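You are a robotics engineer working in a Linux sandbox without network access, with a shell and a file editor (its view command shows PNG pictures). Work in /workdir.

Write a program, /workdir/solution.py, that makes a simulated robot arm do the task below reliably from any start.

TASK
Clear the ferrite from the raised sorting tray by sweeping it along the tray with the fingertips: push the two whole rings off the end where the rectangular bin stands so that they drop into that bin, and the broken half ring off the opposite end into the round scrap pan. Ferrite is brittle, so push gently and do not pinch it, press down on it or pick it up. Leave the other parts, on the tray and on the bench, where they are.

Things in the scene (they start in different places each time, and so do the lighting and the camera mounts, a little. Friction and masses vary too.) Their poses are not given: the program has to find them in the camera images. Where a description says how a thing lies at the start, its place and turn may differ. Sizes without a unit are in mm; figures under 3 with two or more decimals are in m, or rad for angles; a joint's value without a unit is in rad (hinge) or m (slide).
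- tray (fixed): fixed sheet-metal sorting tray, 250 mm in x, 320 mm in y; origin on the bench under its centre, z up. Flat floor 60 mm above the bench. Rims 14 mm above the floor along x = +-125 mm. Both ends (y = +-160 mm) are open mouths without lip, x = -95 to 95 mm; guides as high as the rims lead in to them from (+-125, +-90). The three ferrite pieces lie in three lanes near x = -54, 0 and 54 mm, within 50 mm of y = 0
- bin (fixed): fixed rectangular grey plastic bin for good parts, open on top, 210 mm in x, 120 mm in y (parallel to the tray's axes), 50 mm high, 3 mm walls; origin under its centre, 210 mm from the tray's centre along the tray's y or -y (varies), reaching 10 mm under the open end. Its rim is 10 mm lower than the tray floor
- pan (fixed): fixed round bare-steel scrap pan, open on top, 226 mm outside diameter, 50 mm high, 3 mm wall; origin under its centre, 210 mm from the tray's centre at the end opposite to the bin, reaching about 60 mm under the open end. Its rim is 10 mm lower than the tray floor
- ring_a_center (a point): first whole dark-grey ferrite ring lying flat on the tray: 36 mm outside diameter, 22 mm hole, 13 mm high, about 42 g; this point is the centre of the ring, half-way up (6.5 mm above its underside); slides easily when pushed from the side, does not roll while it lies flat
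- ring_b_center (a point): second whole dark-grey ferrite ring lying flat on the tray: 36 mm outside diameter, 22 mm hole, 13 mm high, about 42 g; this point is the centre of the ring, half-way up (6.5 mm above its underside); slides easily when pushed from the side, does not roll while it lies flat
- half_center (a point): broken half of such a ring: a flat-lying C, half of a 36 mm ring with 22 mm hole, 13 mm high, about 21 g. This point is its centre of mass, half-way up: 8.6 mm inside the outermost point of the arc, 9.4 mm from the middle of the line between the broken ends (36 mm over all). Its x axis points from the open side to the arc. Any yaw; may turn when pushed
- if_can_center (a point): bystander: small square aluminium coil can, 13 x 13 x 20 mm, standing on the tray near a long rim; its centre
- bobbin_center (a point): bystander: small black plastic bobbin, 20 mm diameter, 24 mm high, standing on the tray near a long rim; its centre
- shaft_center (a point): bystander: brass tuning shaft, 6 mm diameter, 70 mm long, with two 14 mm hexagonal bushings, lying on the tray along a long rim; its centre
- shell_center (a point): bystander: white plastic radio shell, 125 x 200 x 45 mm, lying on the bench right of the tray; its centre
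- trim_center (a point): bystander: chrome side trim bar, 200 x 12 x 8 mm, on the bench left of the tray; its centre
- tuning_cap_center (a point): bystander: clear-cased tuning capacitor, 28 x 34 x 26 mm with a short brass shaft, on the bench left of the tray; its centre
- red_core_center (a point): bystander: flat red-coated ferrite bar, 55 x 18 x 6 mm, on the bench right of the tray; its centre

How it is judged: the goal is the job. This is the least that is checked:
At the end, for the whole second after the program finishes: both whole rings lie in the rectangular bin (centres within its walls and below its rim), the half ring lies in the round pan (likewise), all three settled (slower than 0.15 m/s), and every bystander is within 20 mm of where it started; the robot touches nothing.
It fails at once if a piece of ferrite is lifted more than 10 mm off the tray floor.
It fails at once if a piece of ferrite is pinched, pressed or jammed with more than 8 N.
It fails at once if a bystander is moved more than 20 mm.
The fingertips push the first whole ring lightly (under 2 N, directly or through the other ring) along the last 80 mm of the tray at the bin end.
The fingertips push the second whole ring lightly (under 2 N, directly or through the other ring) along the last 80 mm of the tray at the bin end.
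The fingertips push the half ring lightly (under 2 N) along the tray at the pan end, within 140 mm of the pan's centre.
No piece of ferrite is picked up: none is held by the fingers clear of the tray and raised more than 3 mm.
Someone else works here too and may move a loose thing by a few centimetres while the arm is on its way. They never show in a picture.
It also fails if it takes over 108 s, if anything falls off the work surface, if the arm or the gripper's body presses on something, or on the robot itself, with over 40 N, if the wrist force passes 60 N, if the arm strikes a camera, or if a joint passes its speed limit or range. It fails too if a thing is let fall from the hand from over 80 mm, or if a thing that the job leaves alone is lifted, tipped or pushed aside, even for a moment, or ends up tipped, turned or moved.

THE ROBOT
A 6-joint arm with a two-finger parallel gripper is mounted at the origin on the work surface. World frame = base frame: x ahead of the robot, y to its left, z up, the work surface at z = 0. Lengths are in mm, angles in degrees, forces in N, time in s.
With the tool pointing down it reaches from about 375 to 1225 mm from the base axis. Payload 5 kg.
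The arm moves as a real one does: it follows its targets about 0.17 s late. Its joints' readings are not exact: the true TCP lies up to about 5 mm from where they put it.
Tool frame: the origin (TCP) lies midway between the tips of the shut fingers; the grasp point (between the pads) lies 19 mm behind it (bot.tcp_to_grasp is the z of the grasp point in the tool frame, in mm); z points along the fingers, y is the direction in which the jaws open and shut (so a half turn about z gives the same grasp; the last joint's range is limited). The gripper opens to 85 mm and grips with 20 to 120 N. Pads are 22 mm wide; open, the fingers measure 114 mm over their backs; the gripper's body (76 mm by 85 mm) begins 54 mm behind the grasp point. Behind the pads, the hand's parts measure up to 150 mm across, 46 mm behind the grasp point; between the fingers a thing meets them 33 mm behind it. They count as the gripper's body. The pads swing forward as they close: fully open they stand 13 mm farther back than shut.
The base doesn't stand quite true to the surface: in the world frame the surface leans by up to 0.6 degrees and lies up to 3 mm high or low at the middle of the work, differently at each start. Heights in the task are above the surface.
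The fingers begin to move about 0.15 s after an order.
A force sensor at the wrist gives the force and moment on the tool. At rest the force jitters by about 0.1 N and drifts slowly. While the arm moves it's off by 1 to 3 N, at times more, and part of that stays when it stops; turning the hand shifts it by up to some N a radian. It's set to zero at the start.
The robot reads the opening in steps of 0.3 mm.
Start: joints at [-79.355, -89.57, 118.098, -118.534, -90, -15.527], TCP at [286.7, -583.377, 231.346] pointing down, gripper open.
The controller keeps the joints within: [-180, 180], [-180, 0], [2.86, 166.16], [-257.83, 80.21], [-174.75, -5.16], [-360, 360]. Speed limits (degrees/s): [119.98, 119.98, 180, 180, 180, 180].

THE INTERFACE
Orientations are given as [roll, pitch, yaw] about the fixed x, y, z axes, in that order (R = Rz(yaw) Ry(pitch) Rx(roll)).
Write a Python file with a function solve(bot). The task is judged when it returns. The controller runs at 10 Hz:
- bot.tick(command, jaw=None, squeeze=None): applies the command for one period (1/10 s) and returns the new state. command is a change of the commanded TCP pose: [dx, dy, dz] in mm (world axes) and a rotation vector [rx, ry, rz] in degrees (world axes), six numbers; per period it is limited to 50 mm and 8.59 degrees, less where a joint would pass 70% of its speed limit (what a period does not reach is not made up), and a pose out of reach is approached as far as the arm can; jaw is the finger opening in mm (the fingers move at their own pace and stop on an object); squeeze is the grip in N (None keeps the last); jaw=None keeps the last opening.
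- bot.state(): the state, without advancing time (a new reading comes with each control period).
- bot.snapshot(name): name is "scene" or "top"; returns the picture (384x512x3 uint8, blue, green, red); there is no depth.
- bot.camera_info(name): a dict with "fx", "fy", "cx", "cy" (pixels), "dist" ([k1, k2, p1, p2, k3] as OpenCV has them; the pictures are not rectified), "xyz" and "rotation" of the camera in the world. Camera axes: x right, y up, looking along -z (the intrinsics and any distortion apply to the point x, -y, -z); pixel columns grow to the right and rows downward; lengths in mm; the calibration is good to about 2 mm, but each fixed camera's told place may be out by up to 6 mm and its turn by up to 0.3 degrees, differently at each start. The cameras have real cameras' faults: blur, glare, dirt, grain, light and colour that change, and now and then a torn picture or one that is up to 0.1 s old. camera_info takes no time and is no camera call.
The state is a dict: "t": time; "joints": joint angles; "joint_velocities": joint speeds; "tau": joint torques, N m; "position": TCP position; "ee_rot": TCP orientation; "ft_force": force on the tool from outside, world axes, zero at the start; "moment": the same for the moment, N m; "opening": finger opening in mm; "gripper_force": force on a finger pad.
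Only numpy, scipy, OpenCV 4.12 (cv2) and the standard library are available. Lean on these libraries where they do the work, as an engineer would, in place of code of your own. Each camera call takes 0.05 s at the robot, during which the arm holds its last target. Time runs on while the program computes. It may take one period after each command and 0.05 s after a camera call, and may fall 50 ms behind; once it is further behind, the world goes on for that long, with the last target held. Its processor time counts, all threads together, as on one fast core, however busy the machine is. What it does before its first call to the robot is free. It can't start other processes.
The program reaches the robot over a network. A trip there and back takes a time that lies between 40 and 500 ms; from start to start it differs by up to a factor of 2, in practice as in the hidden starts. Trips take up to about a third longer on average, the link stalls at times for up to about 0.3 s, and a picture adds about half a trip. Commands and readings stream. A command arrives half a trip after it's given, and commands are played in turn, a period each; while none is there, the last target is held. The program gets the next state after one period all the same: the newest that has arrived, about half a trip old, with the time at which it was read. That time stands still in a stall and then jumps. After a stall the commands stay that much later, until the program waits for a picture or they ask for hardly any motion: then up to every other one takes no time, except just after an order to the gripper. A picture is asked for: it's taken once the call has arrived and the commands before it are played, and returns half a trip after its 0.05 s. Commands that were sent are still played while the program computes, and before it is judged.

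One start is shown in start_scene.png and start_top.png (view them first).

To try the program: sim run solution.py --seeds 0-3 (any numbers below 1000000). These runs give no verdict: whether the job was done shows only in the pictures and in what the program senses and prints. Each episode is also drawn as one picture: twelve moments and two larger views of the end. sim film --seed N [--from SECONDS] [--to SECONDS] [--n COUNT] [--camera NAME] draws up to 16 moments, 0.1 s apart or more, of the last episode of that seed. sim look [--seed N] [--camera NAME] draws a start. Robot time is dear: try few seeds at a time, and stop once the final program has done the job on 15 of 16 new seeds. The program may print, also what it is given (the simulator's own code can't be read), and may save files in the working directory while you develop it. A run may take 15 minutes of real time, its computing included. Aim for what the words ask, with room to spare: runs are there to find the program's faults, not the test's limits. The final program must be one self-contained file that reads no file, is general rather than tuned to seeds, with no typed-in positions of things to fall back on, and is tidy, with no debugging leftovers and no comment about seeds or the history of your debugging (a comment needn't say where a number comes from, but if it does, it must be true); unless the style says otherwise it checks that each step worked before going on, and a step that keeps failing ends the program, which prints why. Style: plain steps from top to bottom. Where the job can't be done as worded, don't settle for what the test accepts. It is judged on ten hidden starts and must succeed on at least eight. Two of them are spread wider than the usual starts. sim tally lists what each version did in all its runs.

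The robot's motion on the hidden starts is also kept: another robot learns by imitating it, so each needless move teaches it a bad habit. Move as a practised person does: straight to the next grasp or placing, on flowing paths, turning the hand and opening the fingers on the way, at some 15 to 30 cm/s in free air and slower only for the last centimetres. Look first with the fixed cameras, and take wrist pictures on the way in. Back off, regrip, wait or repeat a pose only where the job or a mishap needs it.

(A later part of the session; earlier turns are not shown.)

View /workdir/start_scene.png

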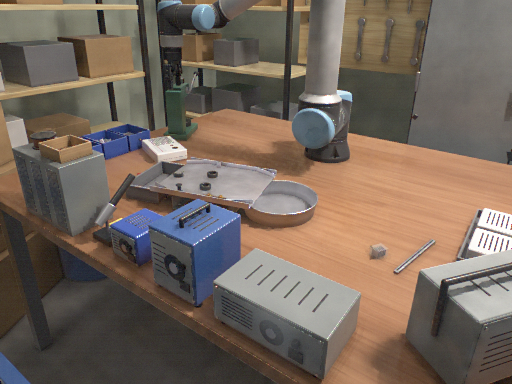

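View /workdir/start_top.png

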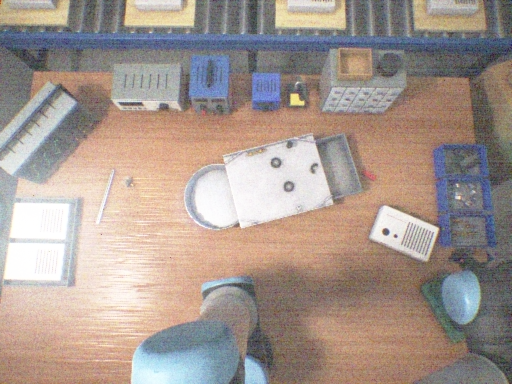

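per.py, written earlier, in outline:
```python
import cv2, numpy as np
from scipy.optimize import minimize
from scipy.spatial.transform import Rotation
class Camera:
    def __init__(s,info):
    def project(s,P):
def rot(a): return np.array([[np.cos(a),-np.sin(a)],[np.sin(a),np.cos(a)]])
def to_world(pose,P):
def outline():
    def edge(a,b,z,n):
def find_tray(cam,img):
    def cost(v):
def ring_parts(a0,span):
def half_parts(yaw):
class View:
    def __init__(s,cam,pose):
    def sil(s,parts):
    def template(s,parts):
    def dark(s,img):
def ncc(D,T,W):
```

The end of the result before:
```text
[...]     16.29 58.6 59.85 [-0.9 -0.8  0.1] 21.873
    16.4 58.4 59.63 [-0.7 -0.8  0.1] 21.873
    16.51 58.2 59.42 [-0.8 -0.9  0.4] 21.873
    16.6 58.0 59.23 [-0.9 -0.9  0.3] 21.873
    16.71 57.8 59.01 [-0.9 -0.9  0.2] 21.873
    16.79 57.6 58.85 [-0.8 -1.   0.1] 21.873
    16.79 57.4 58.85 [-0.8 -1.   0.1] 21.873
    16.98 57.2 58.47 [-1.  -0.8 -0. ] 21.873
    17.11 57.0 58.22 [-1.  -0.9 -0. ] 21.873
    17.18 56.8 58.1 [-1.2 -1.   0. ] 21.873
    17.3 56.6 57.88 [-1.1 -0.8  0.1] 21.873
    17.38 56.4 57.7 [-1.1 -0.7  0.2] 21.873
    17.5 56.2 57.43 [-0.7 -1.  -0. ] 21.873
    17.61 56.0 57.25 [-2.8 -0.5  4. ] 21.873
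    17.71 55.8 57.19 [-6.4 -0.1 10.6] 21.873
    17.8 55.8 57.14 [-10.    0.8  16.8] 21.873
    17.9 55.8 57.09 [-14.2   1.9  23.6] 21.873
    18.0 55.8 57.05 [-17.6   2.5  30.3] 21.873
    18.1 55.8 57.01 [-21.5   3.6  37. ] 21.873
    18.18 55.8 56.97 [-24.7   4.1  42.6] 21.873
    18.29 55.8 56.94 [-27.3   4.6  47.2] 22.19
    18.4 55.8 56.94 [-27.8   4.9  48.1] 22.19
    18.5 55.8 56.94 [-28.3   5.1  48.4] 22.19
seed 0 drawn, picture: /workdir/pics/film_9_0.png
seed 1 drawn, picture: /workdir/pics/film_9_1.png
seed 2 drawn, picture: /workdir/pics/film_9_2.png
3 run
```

```bash
cd /workdir; cat > t3.py <<'E'
from per import *
import pickle
for f,o in zip(['319858','312206','311431'],'abc'):
    info,pose,shots,log=pickle.load(open(f'data/p{f}.pkl','rb'))
    tiles=[]
    for tag,a,b,s in shots:
        if tag in('low',):continue
        row=[]
        for n,im in(('top',a),('scene',b)):
            c=Camera(info[n]);u=c.project(np.array([*pose[:2],80])).astype(int)
            im=im[max(u[1]-65,0):u[1]+65,u[0]-82:u[0]+82];im=cv2.resize(im,None,fx=3,fy=3,interpolation=cv2.INTER_CUBIC)
            p=(c.project(s['position'])-u+[82,65]+.5)*3
            cv2.circle(im,tuple(p.astype(int).tolist()),2,(0,255,0),-1);cv2.putText(im,tag,(5,20),0,.7,(0,0,255),2)
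            row.append(im)
        tiles.append(np.hstack(row))
    cv2.imwrite(o+'.png',np.vstack([np.hstack(tiles[i:i+2]) for i in range(0,8,2)]))
E
python3 t3.py
```

View /workdir/a.png

View /workdir/b.png

View /workdir/c.png

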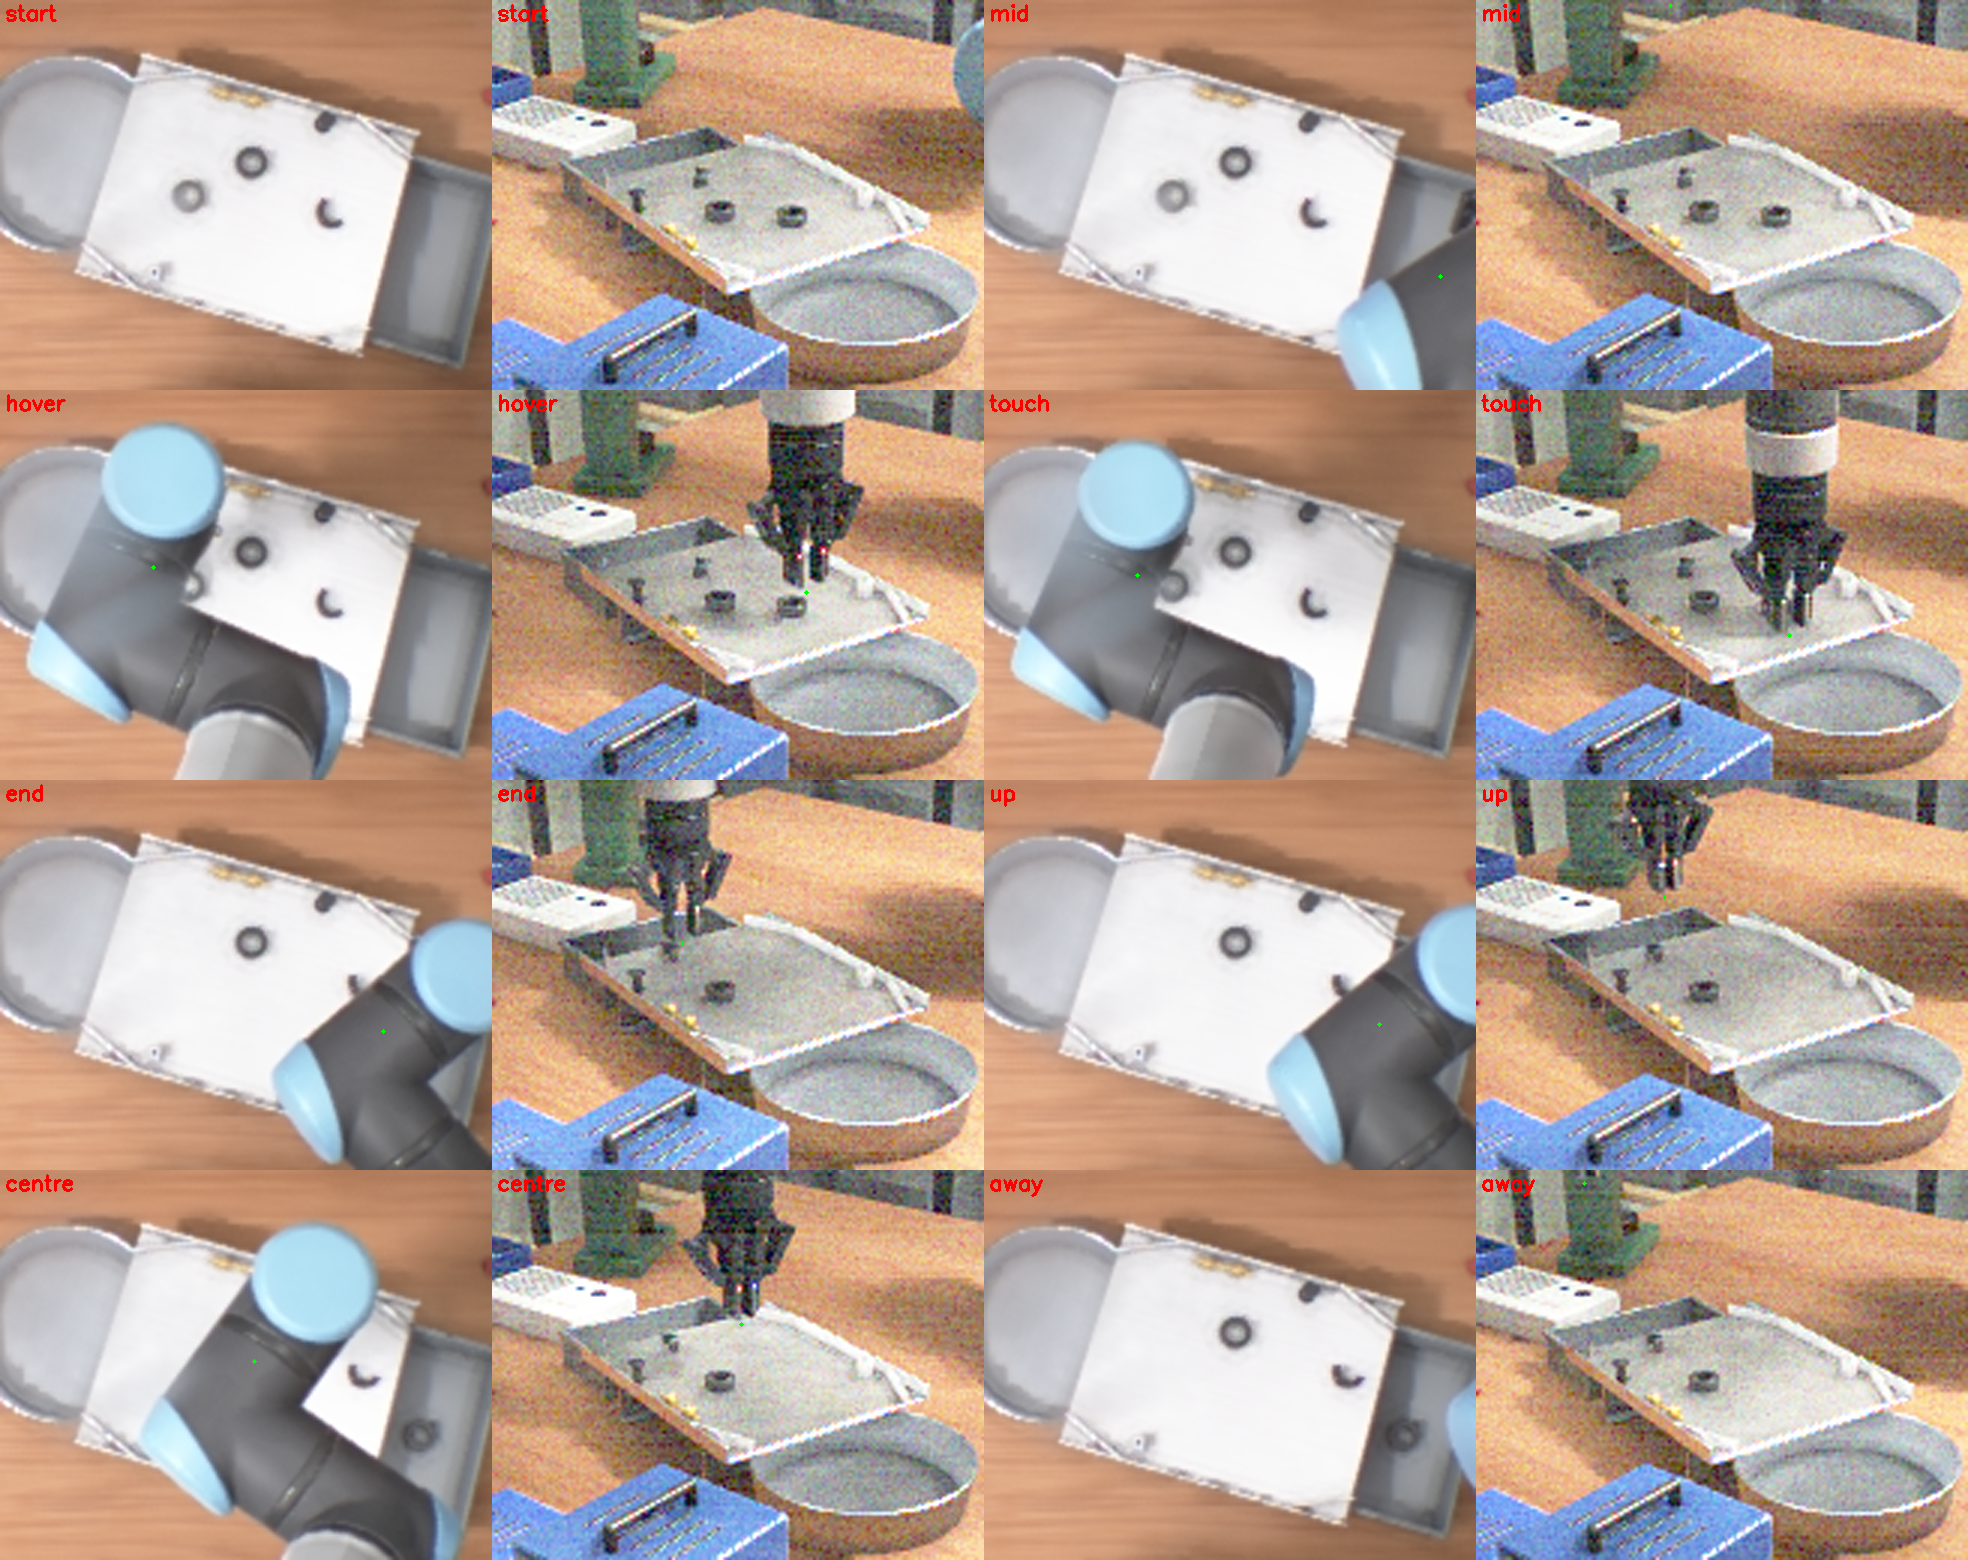

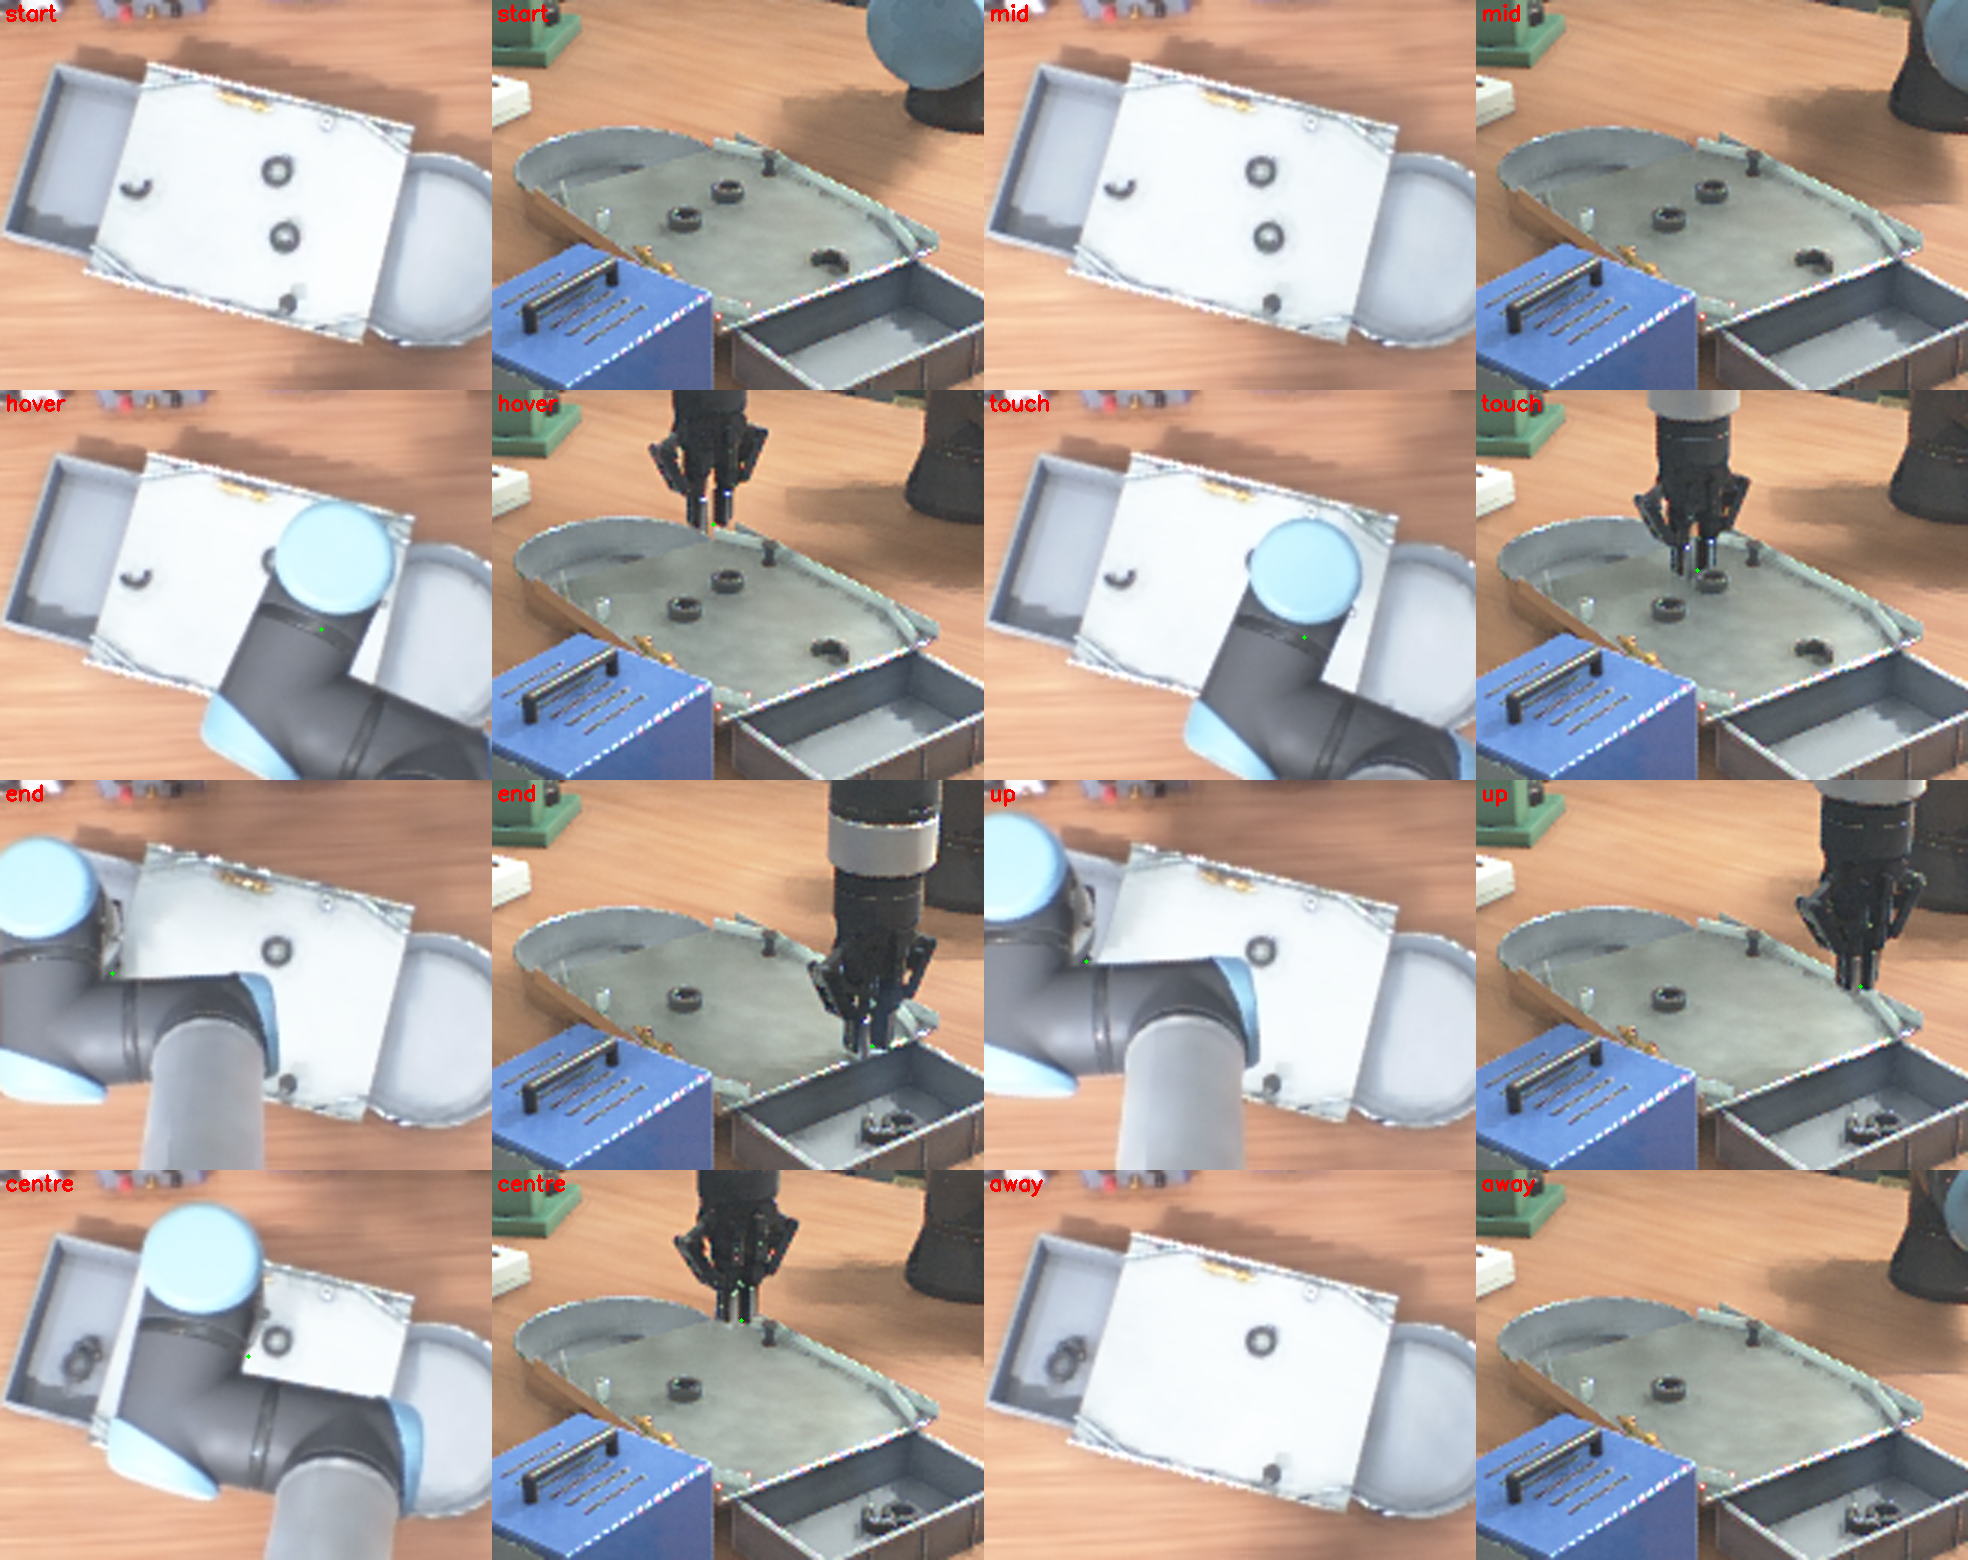

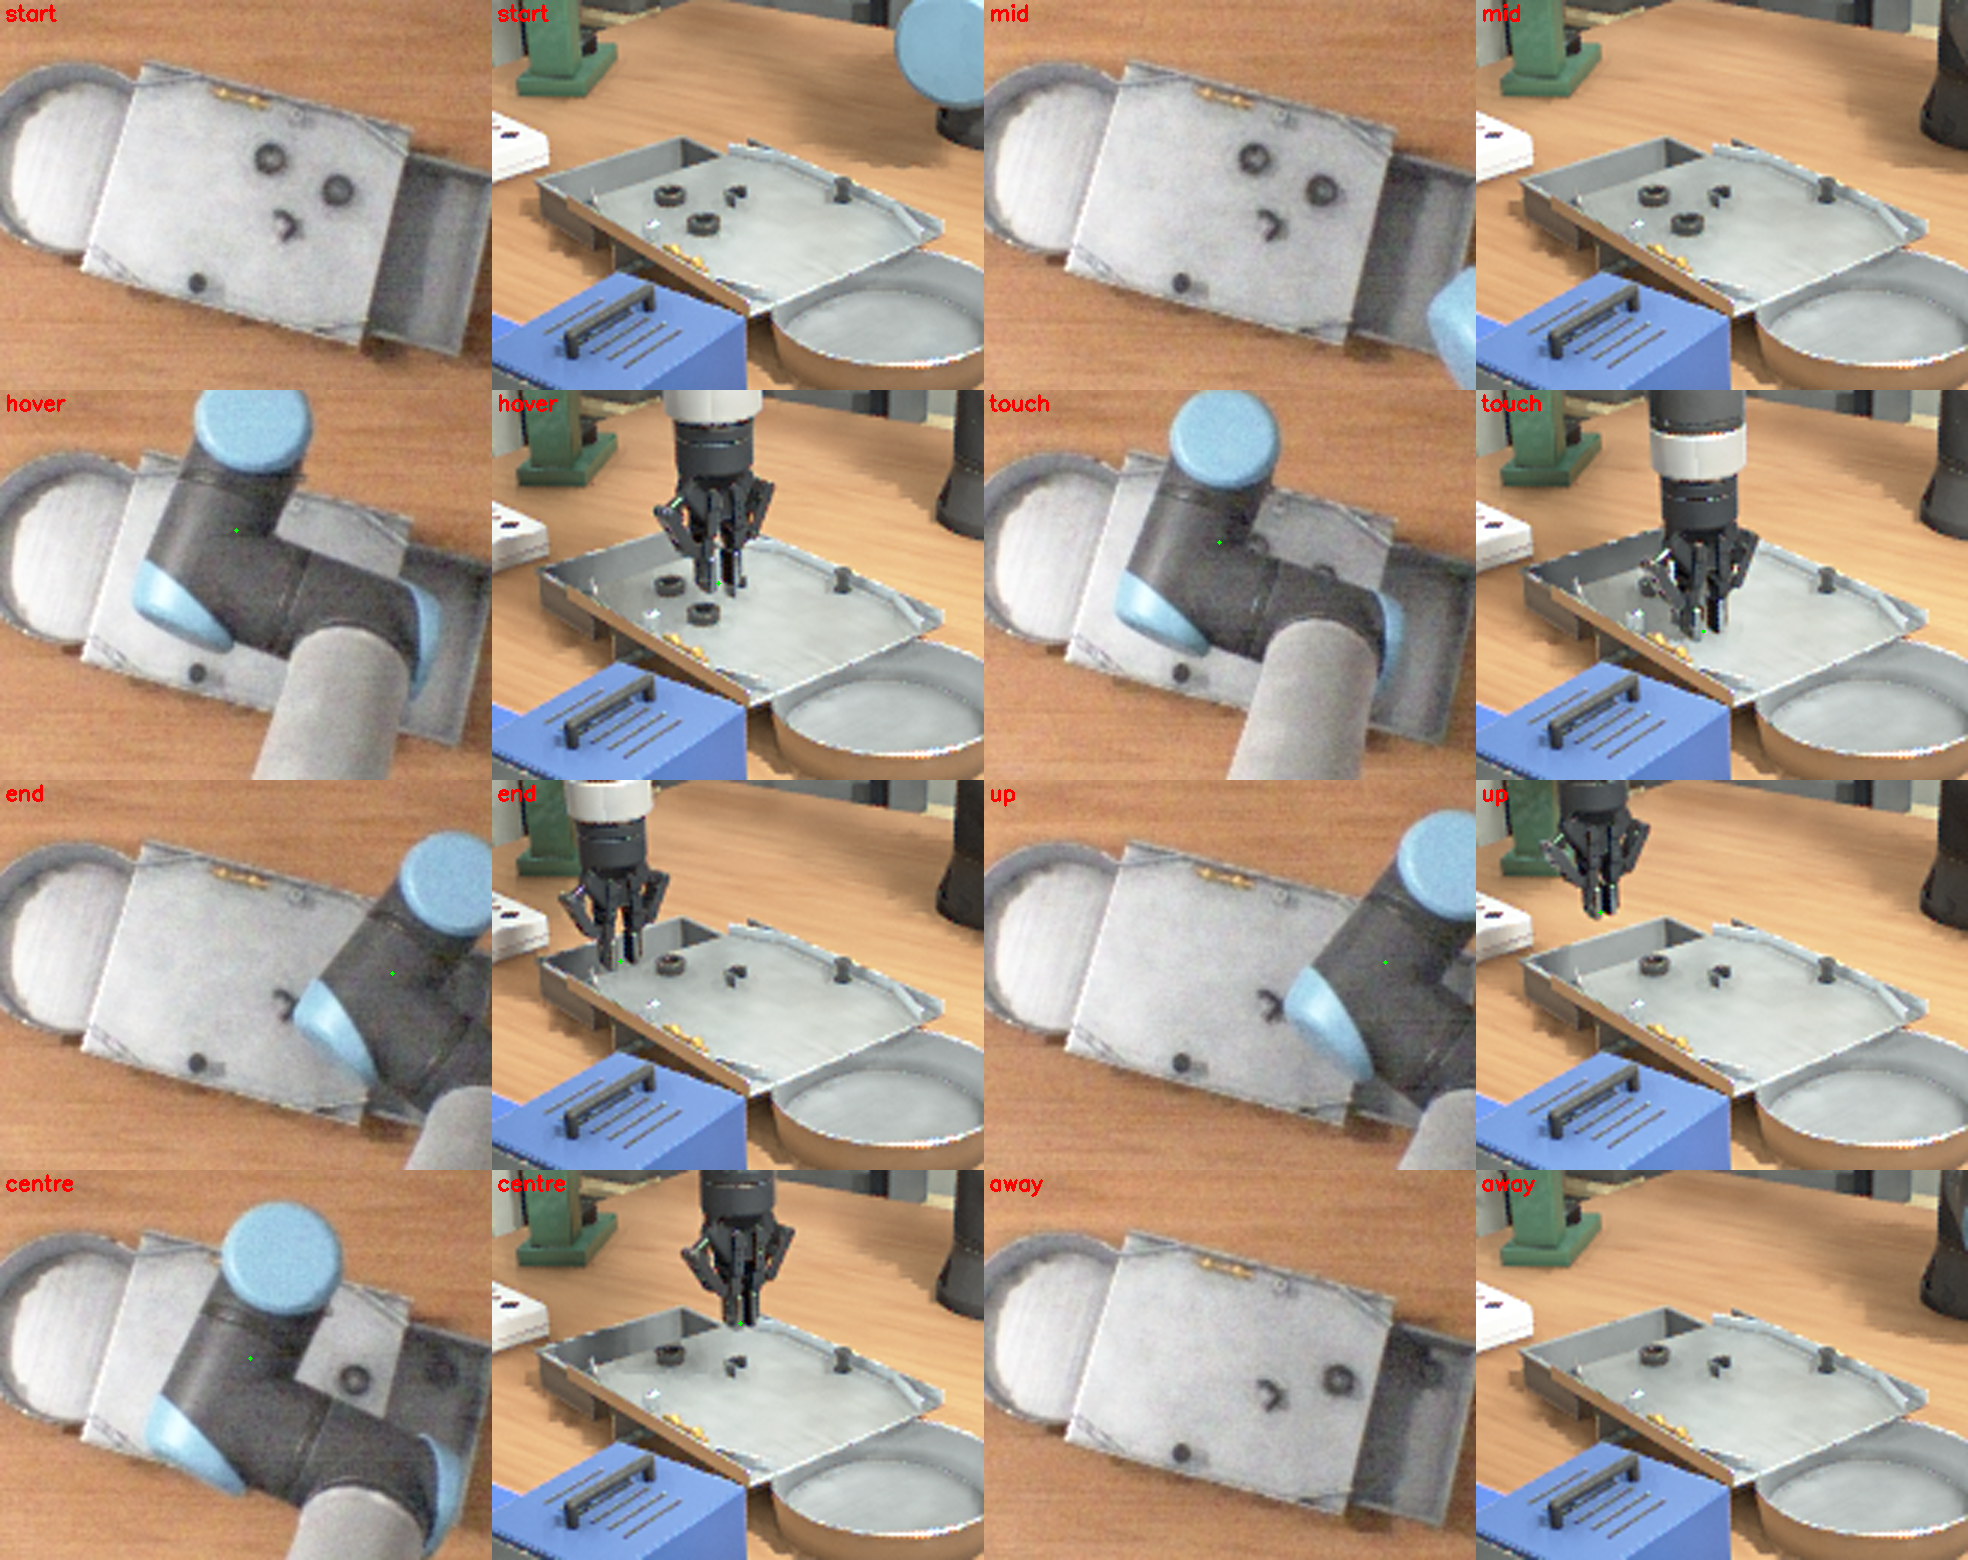

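```bash
cd /workdir; cat > t4.py <<'E'
from per import *
import pickle
rows=[]
for f in ['319858','312206','311431']:
    info,pose,shots,log=pickle.load(open(f'data/p{f}.pkl','rb'))
    r1=[];r2=[]
    for tag,a,b,s in shots[2:8]:
        p=s['position'];print(tag,p.round(1),np.abs(s['joint_velocities']).max().round(2))
        c=Camera(info['top']);X,Y=np.meshgrid(np.arange(-75,75,.5),np.arange(-75,75,.5),indexing='ij')
        o=cv2.remap(a,c.project(np.dstack([X,Y,X*0+345])+p),None,cv2.INTER_CUBIC);cv2.circle(o,(150,150),92,(0,0,255));r1.append(o)
        c=Camera(info['scene']);d=c.xyz[:2]-p[:2];az=np.arctan2(d[1],d[0])
        Z,A=np.meshgrid(np.arange(260,110,-.5),np.linspace(-1.5,1.5,300),indexing='ij')
        o=cv2.remap(b,c.project(np.dstack([43*np.cos(az+A),43*np.sin(az+A),Z])+p),None,cv2.INTER_CUBIC);r2.append(o)
    rows+=[np.hstack(r1),np.hstack(r2)]
cv2.imwrite('a.png',np.vstack(rows))
E
python3 t4.py
cat > push2d.py <<'E'
import numpy as np,sys
def run(gap,mu,th=7.5,L=220,ds=.04):
    yaw,off=np.meshgrid(np.radians(np.arange(0,360,15.)),np.arange(-12,13,3.));sh=yaw.shape
    a=yaw.ravel().copy();x=off.ravel().copy();y=x*0+21
    t=np.linspace(-np.pi/2,np.pi/2,15);B=np.r_[18*np.exp(1j*t),11j,-11j]-9.4
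    C=np.array([s*(gap/2+k*th)+1j*yy for s in(-1,1) for k in(0,1) for yy in (0,)])
    st=np.zeros((len(a),len(B)+len(C)));rho=13.;
    z=x+1j*y;v=z*0;w=a*0
    for i in range(int(L/ds)):
        e=np.exp(1j*a)[:,None];P=z[:,None]+e*B
        s=np.sign(P.real);u=abs(P.real)-gap/2
        pen=np.stack([u,th-u,-P.imag]);k=pen.argmin(0);p1=np.maximum(pen.min(0),0)*(P.imag>-22)
        n1=np.where(k==0,-s,np.where(k==1,s,1j))
        Q=(C-z[:,None])/e+9.4;r=abs(Q);pen=np.stack([18-r,r-11,Q.real]);k=pen.argmin(0);p2=np.maximum(pen.min(0),0)
        n2=np.where(k==0,-Q/r,np.where(k==1,Q/r,1))*e
        p=np.hstack([p1,p2]);n=np.hstack([n1,n2]);R=np.hstack([P,C+0*z[:,None]])-z[:,None]
        rel=v[:,None]+1j*w[:,None]*R
        st=np.clip(st-(rel/(1j*n)).real,-mu*p,mu*p)
        F=.25*(p+1j*st)*n
        v=F.sum(1)-1j*ds;w=(np.conj(R)*F).imag.sum(1)/rho**2
        z=z+v;a=a+w
        z=np.where(z.imag<-40,z.real-40j,z)
    return (z.imag>-12).reshape(sh).mean(1).round(2)
from multiprocessing import Pool
J=[(g,m) for m in(.3,.9) for g in(0,8,12,15,18,22)]
for j,r in zip(J,Pool(4).starmap(run,J)):print(j,r)
E
time python3 push2d.py
```

View /workdir/a.png

```text
hover [527.  -30.1 110. ] 0.1
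low [527.  -30.1  72. ] 0.21
touch [527.2 -30.2  60.1] 0.11
end [ 451.6 -280.    64.2] 0.11
up [ 451.6 -280.   124.2] 0.2
centre [ 507.9 -135.   130. ] 0.13
hover [520.  -50.5 110. ] 0.11
low [520.  -50.5  72. ] 0.13
touch [520.3 -50.7  57.6] 0.11
end [591.9 183.7  61.8] 0.11
up [591.9 183.7 121.8] 0.11
centre [577.   26.1 130. ] 0.12
hover [600.7 -18.3 110. ] 0.13
low [600.7 -18.3  72. ] 0.12
touch [600.9 -18.4  56.9] 0.16
end [ 555.2 -197.7   60.8] 0.16
up [ 555.2 -197.7  120.8] 0.12
centre [542.9 -34.6 130. ] 0.1
(0, 0.3) [0.17 0.25 0.5  0.62 0.58 0.62 0.5  0.25 0.17]
(8, 0.3) [0.29 0.62 0.75 0.79 0.75 0.79 0.75 0.62 0.29]
(12, 0.3) [0.54 0.79 0.96 0.92 1.   0.92 0.96 0.79 0.54]
(15, 0.3) [0.67 0.92 0.96 1.   1.   1.   0.96 0.92 0.67]
(18, 0.3) [0.75 0.88 0.83 0.83 0.75 0.83 0.83 0.88 0.75]
(22, 0.3) [0.79 0.79 0.79 0.62 0.58 0.62 0.79 0.79 0.79]
(0, 0.9) [0.29 0.29 0.62 0.62 0.67 0.62 0.62 0.29 0.29]
(8, 0.9) [0.29 0.67 0.71 0.79 0.75 0.79 0.71 0.67 0.29]
(12, 0.9) [0.71 0.75 0.88 0.83 0.92 0.83 0.88 0.75 0.71]
(15, 0.9) [0.71 0.75 0.96 1.   0.92 1.   0.96 0.75 0.71]
(18, 0.9) [0.75 1.   1.   1.   1.   1.   1.   1.   0.75]
(22, 0.9) [0.83 0.83 0.92 0.88 0.83 0.88 0.92 0.83 0.83]

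real	0m13.400s
user	0m47.169s
sys	0m1.091s
```

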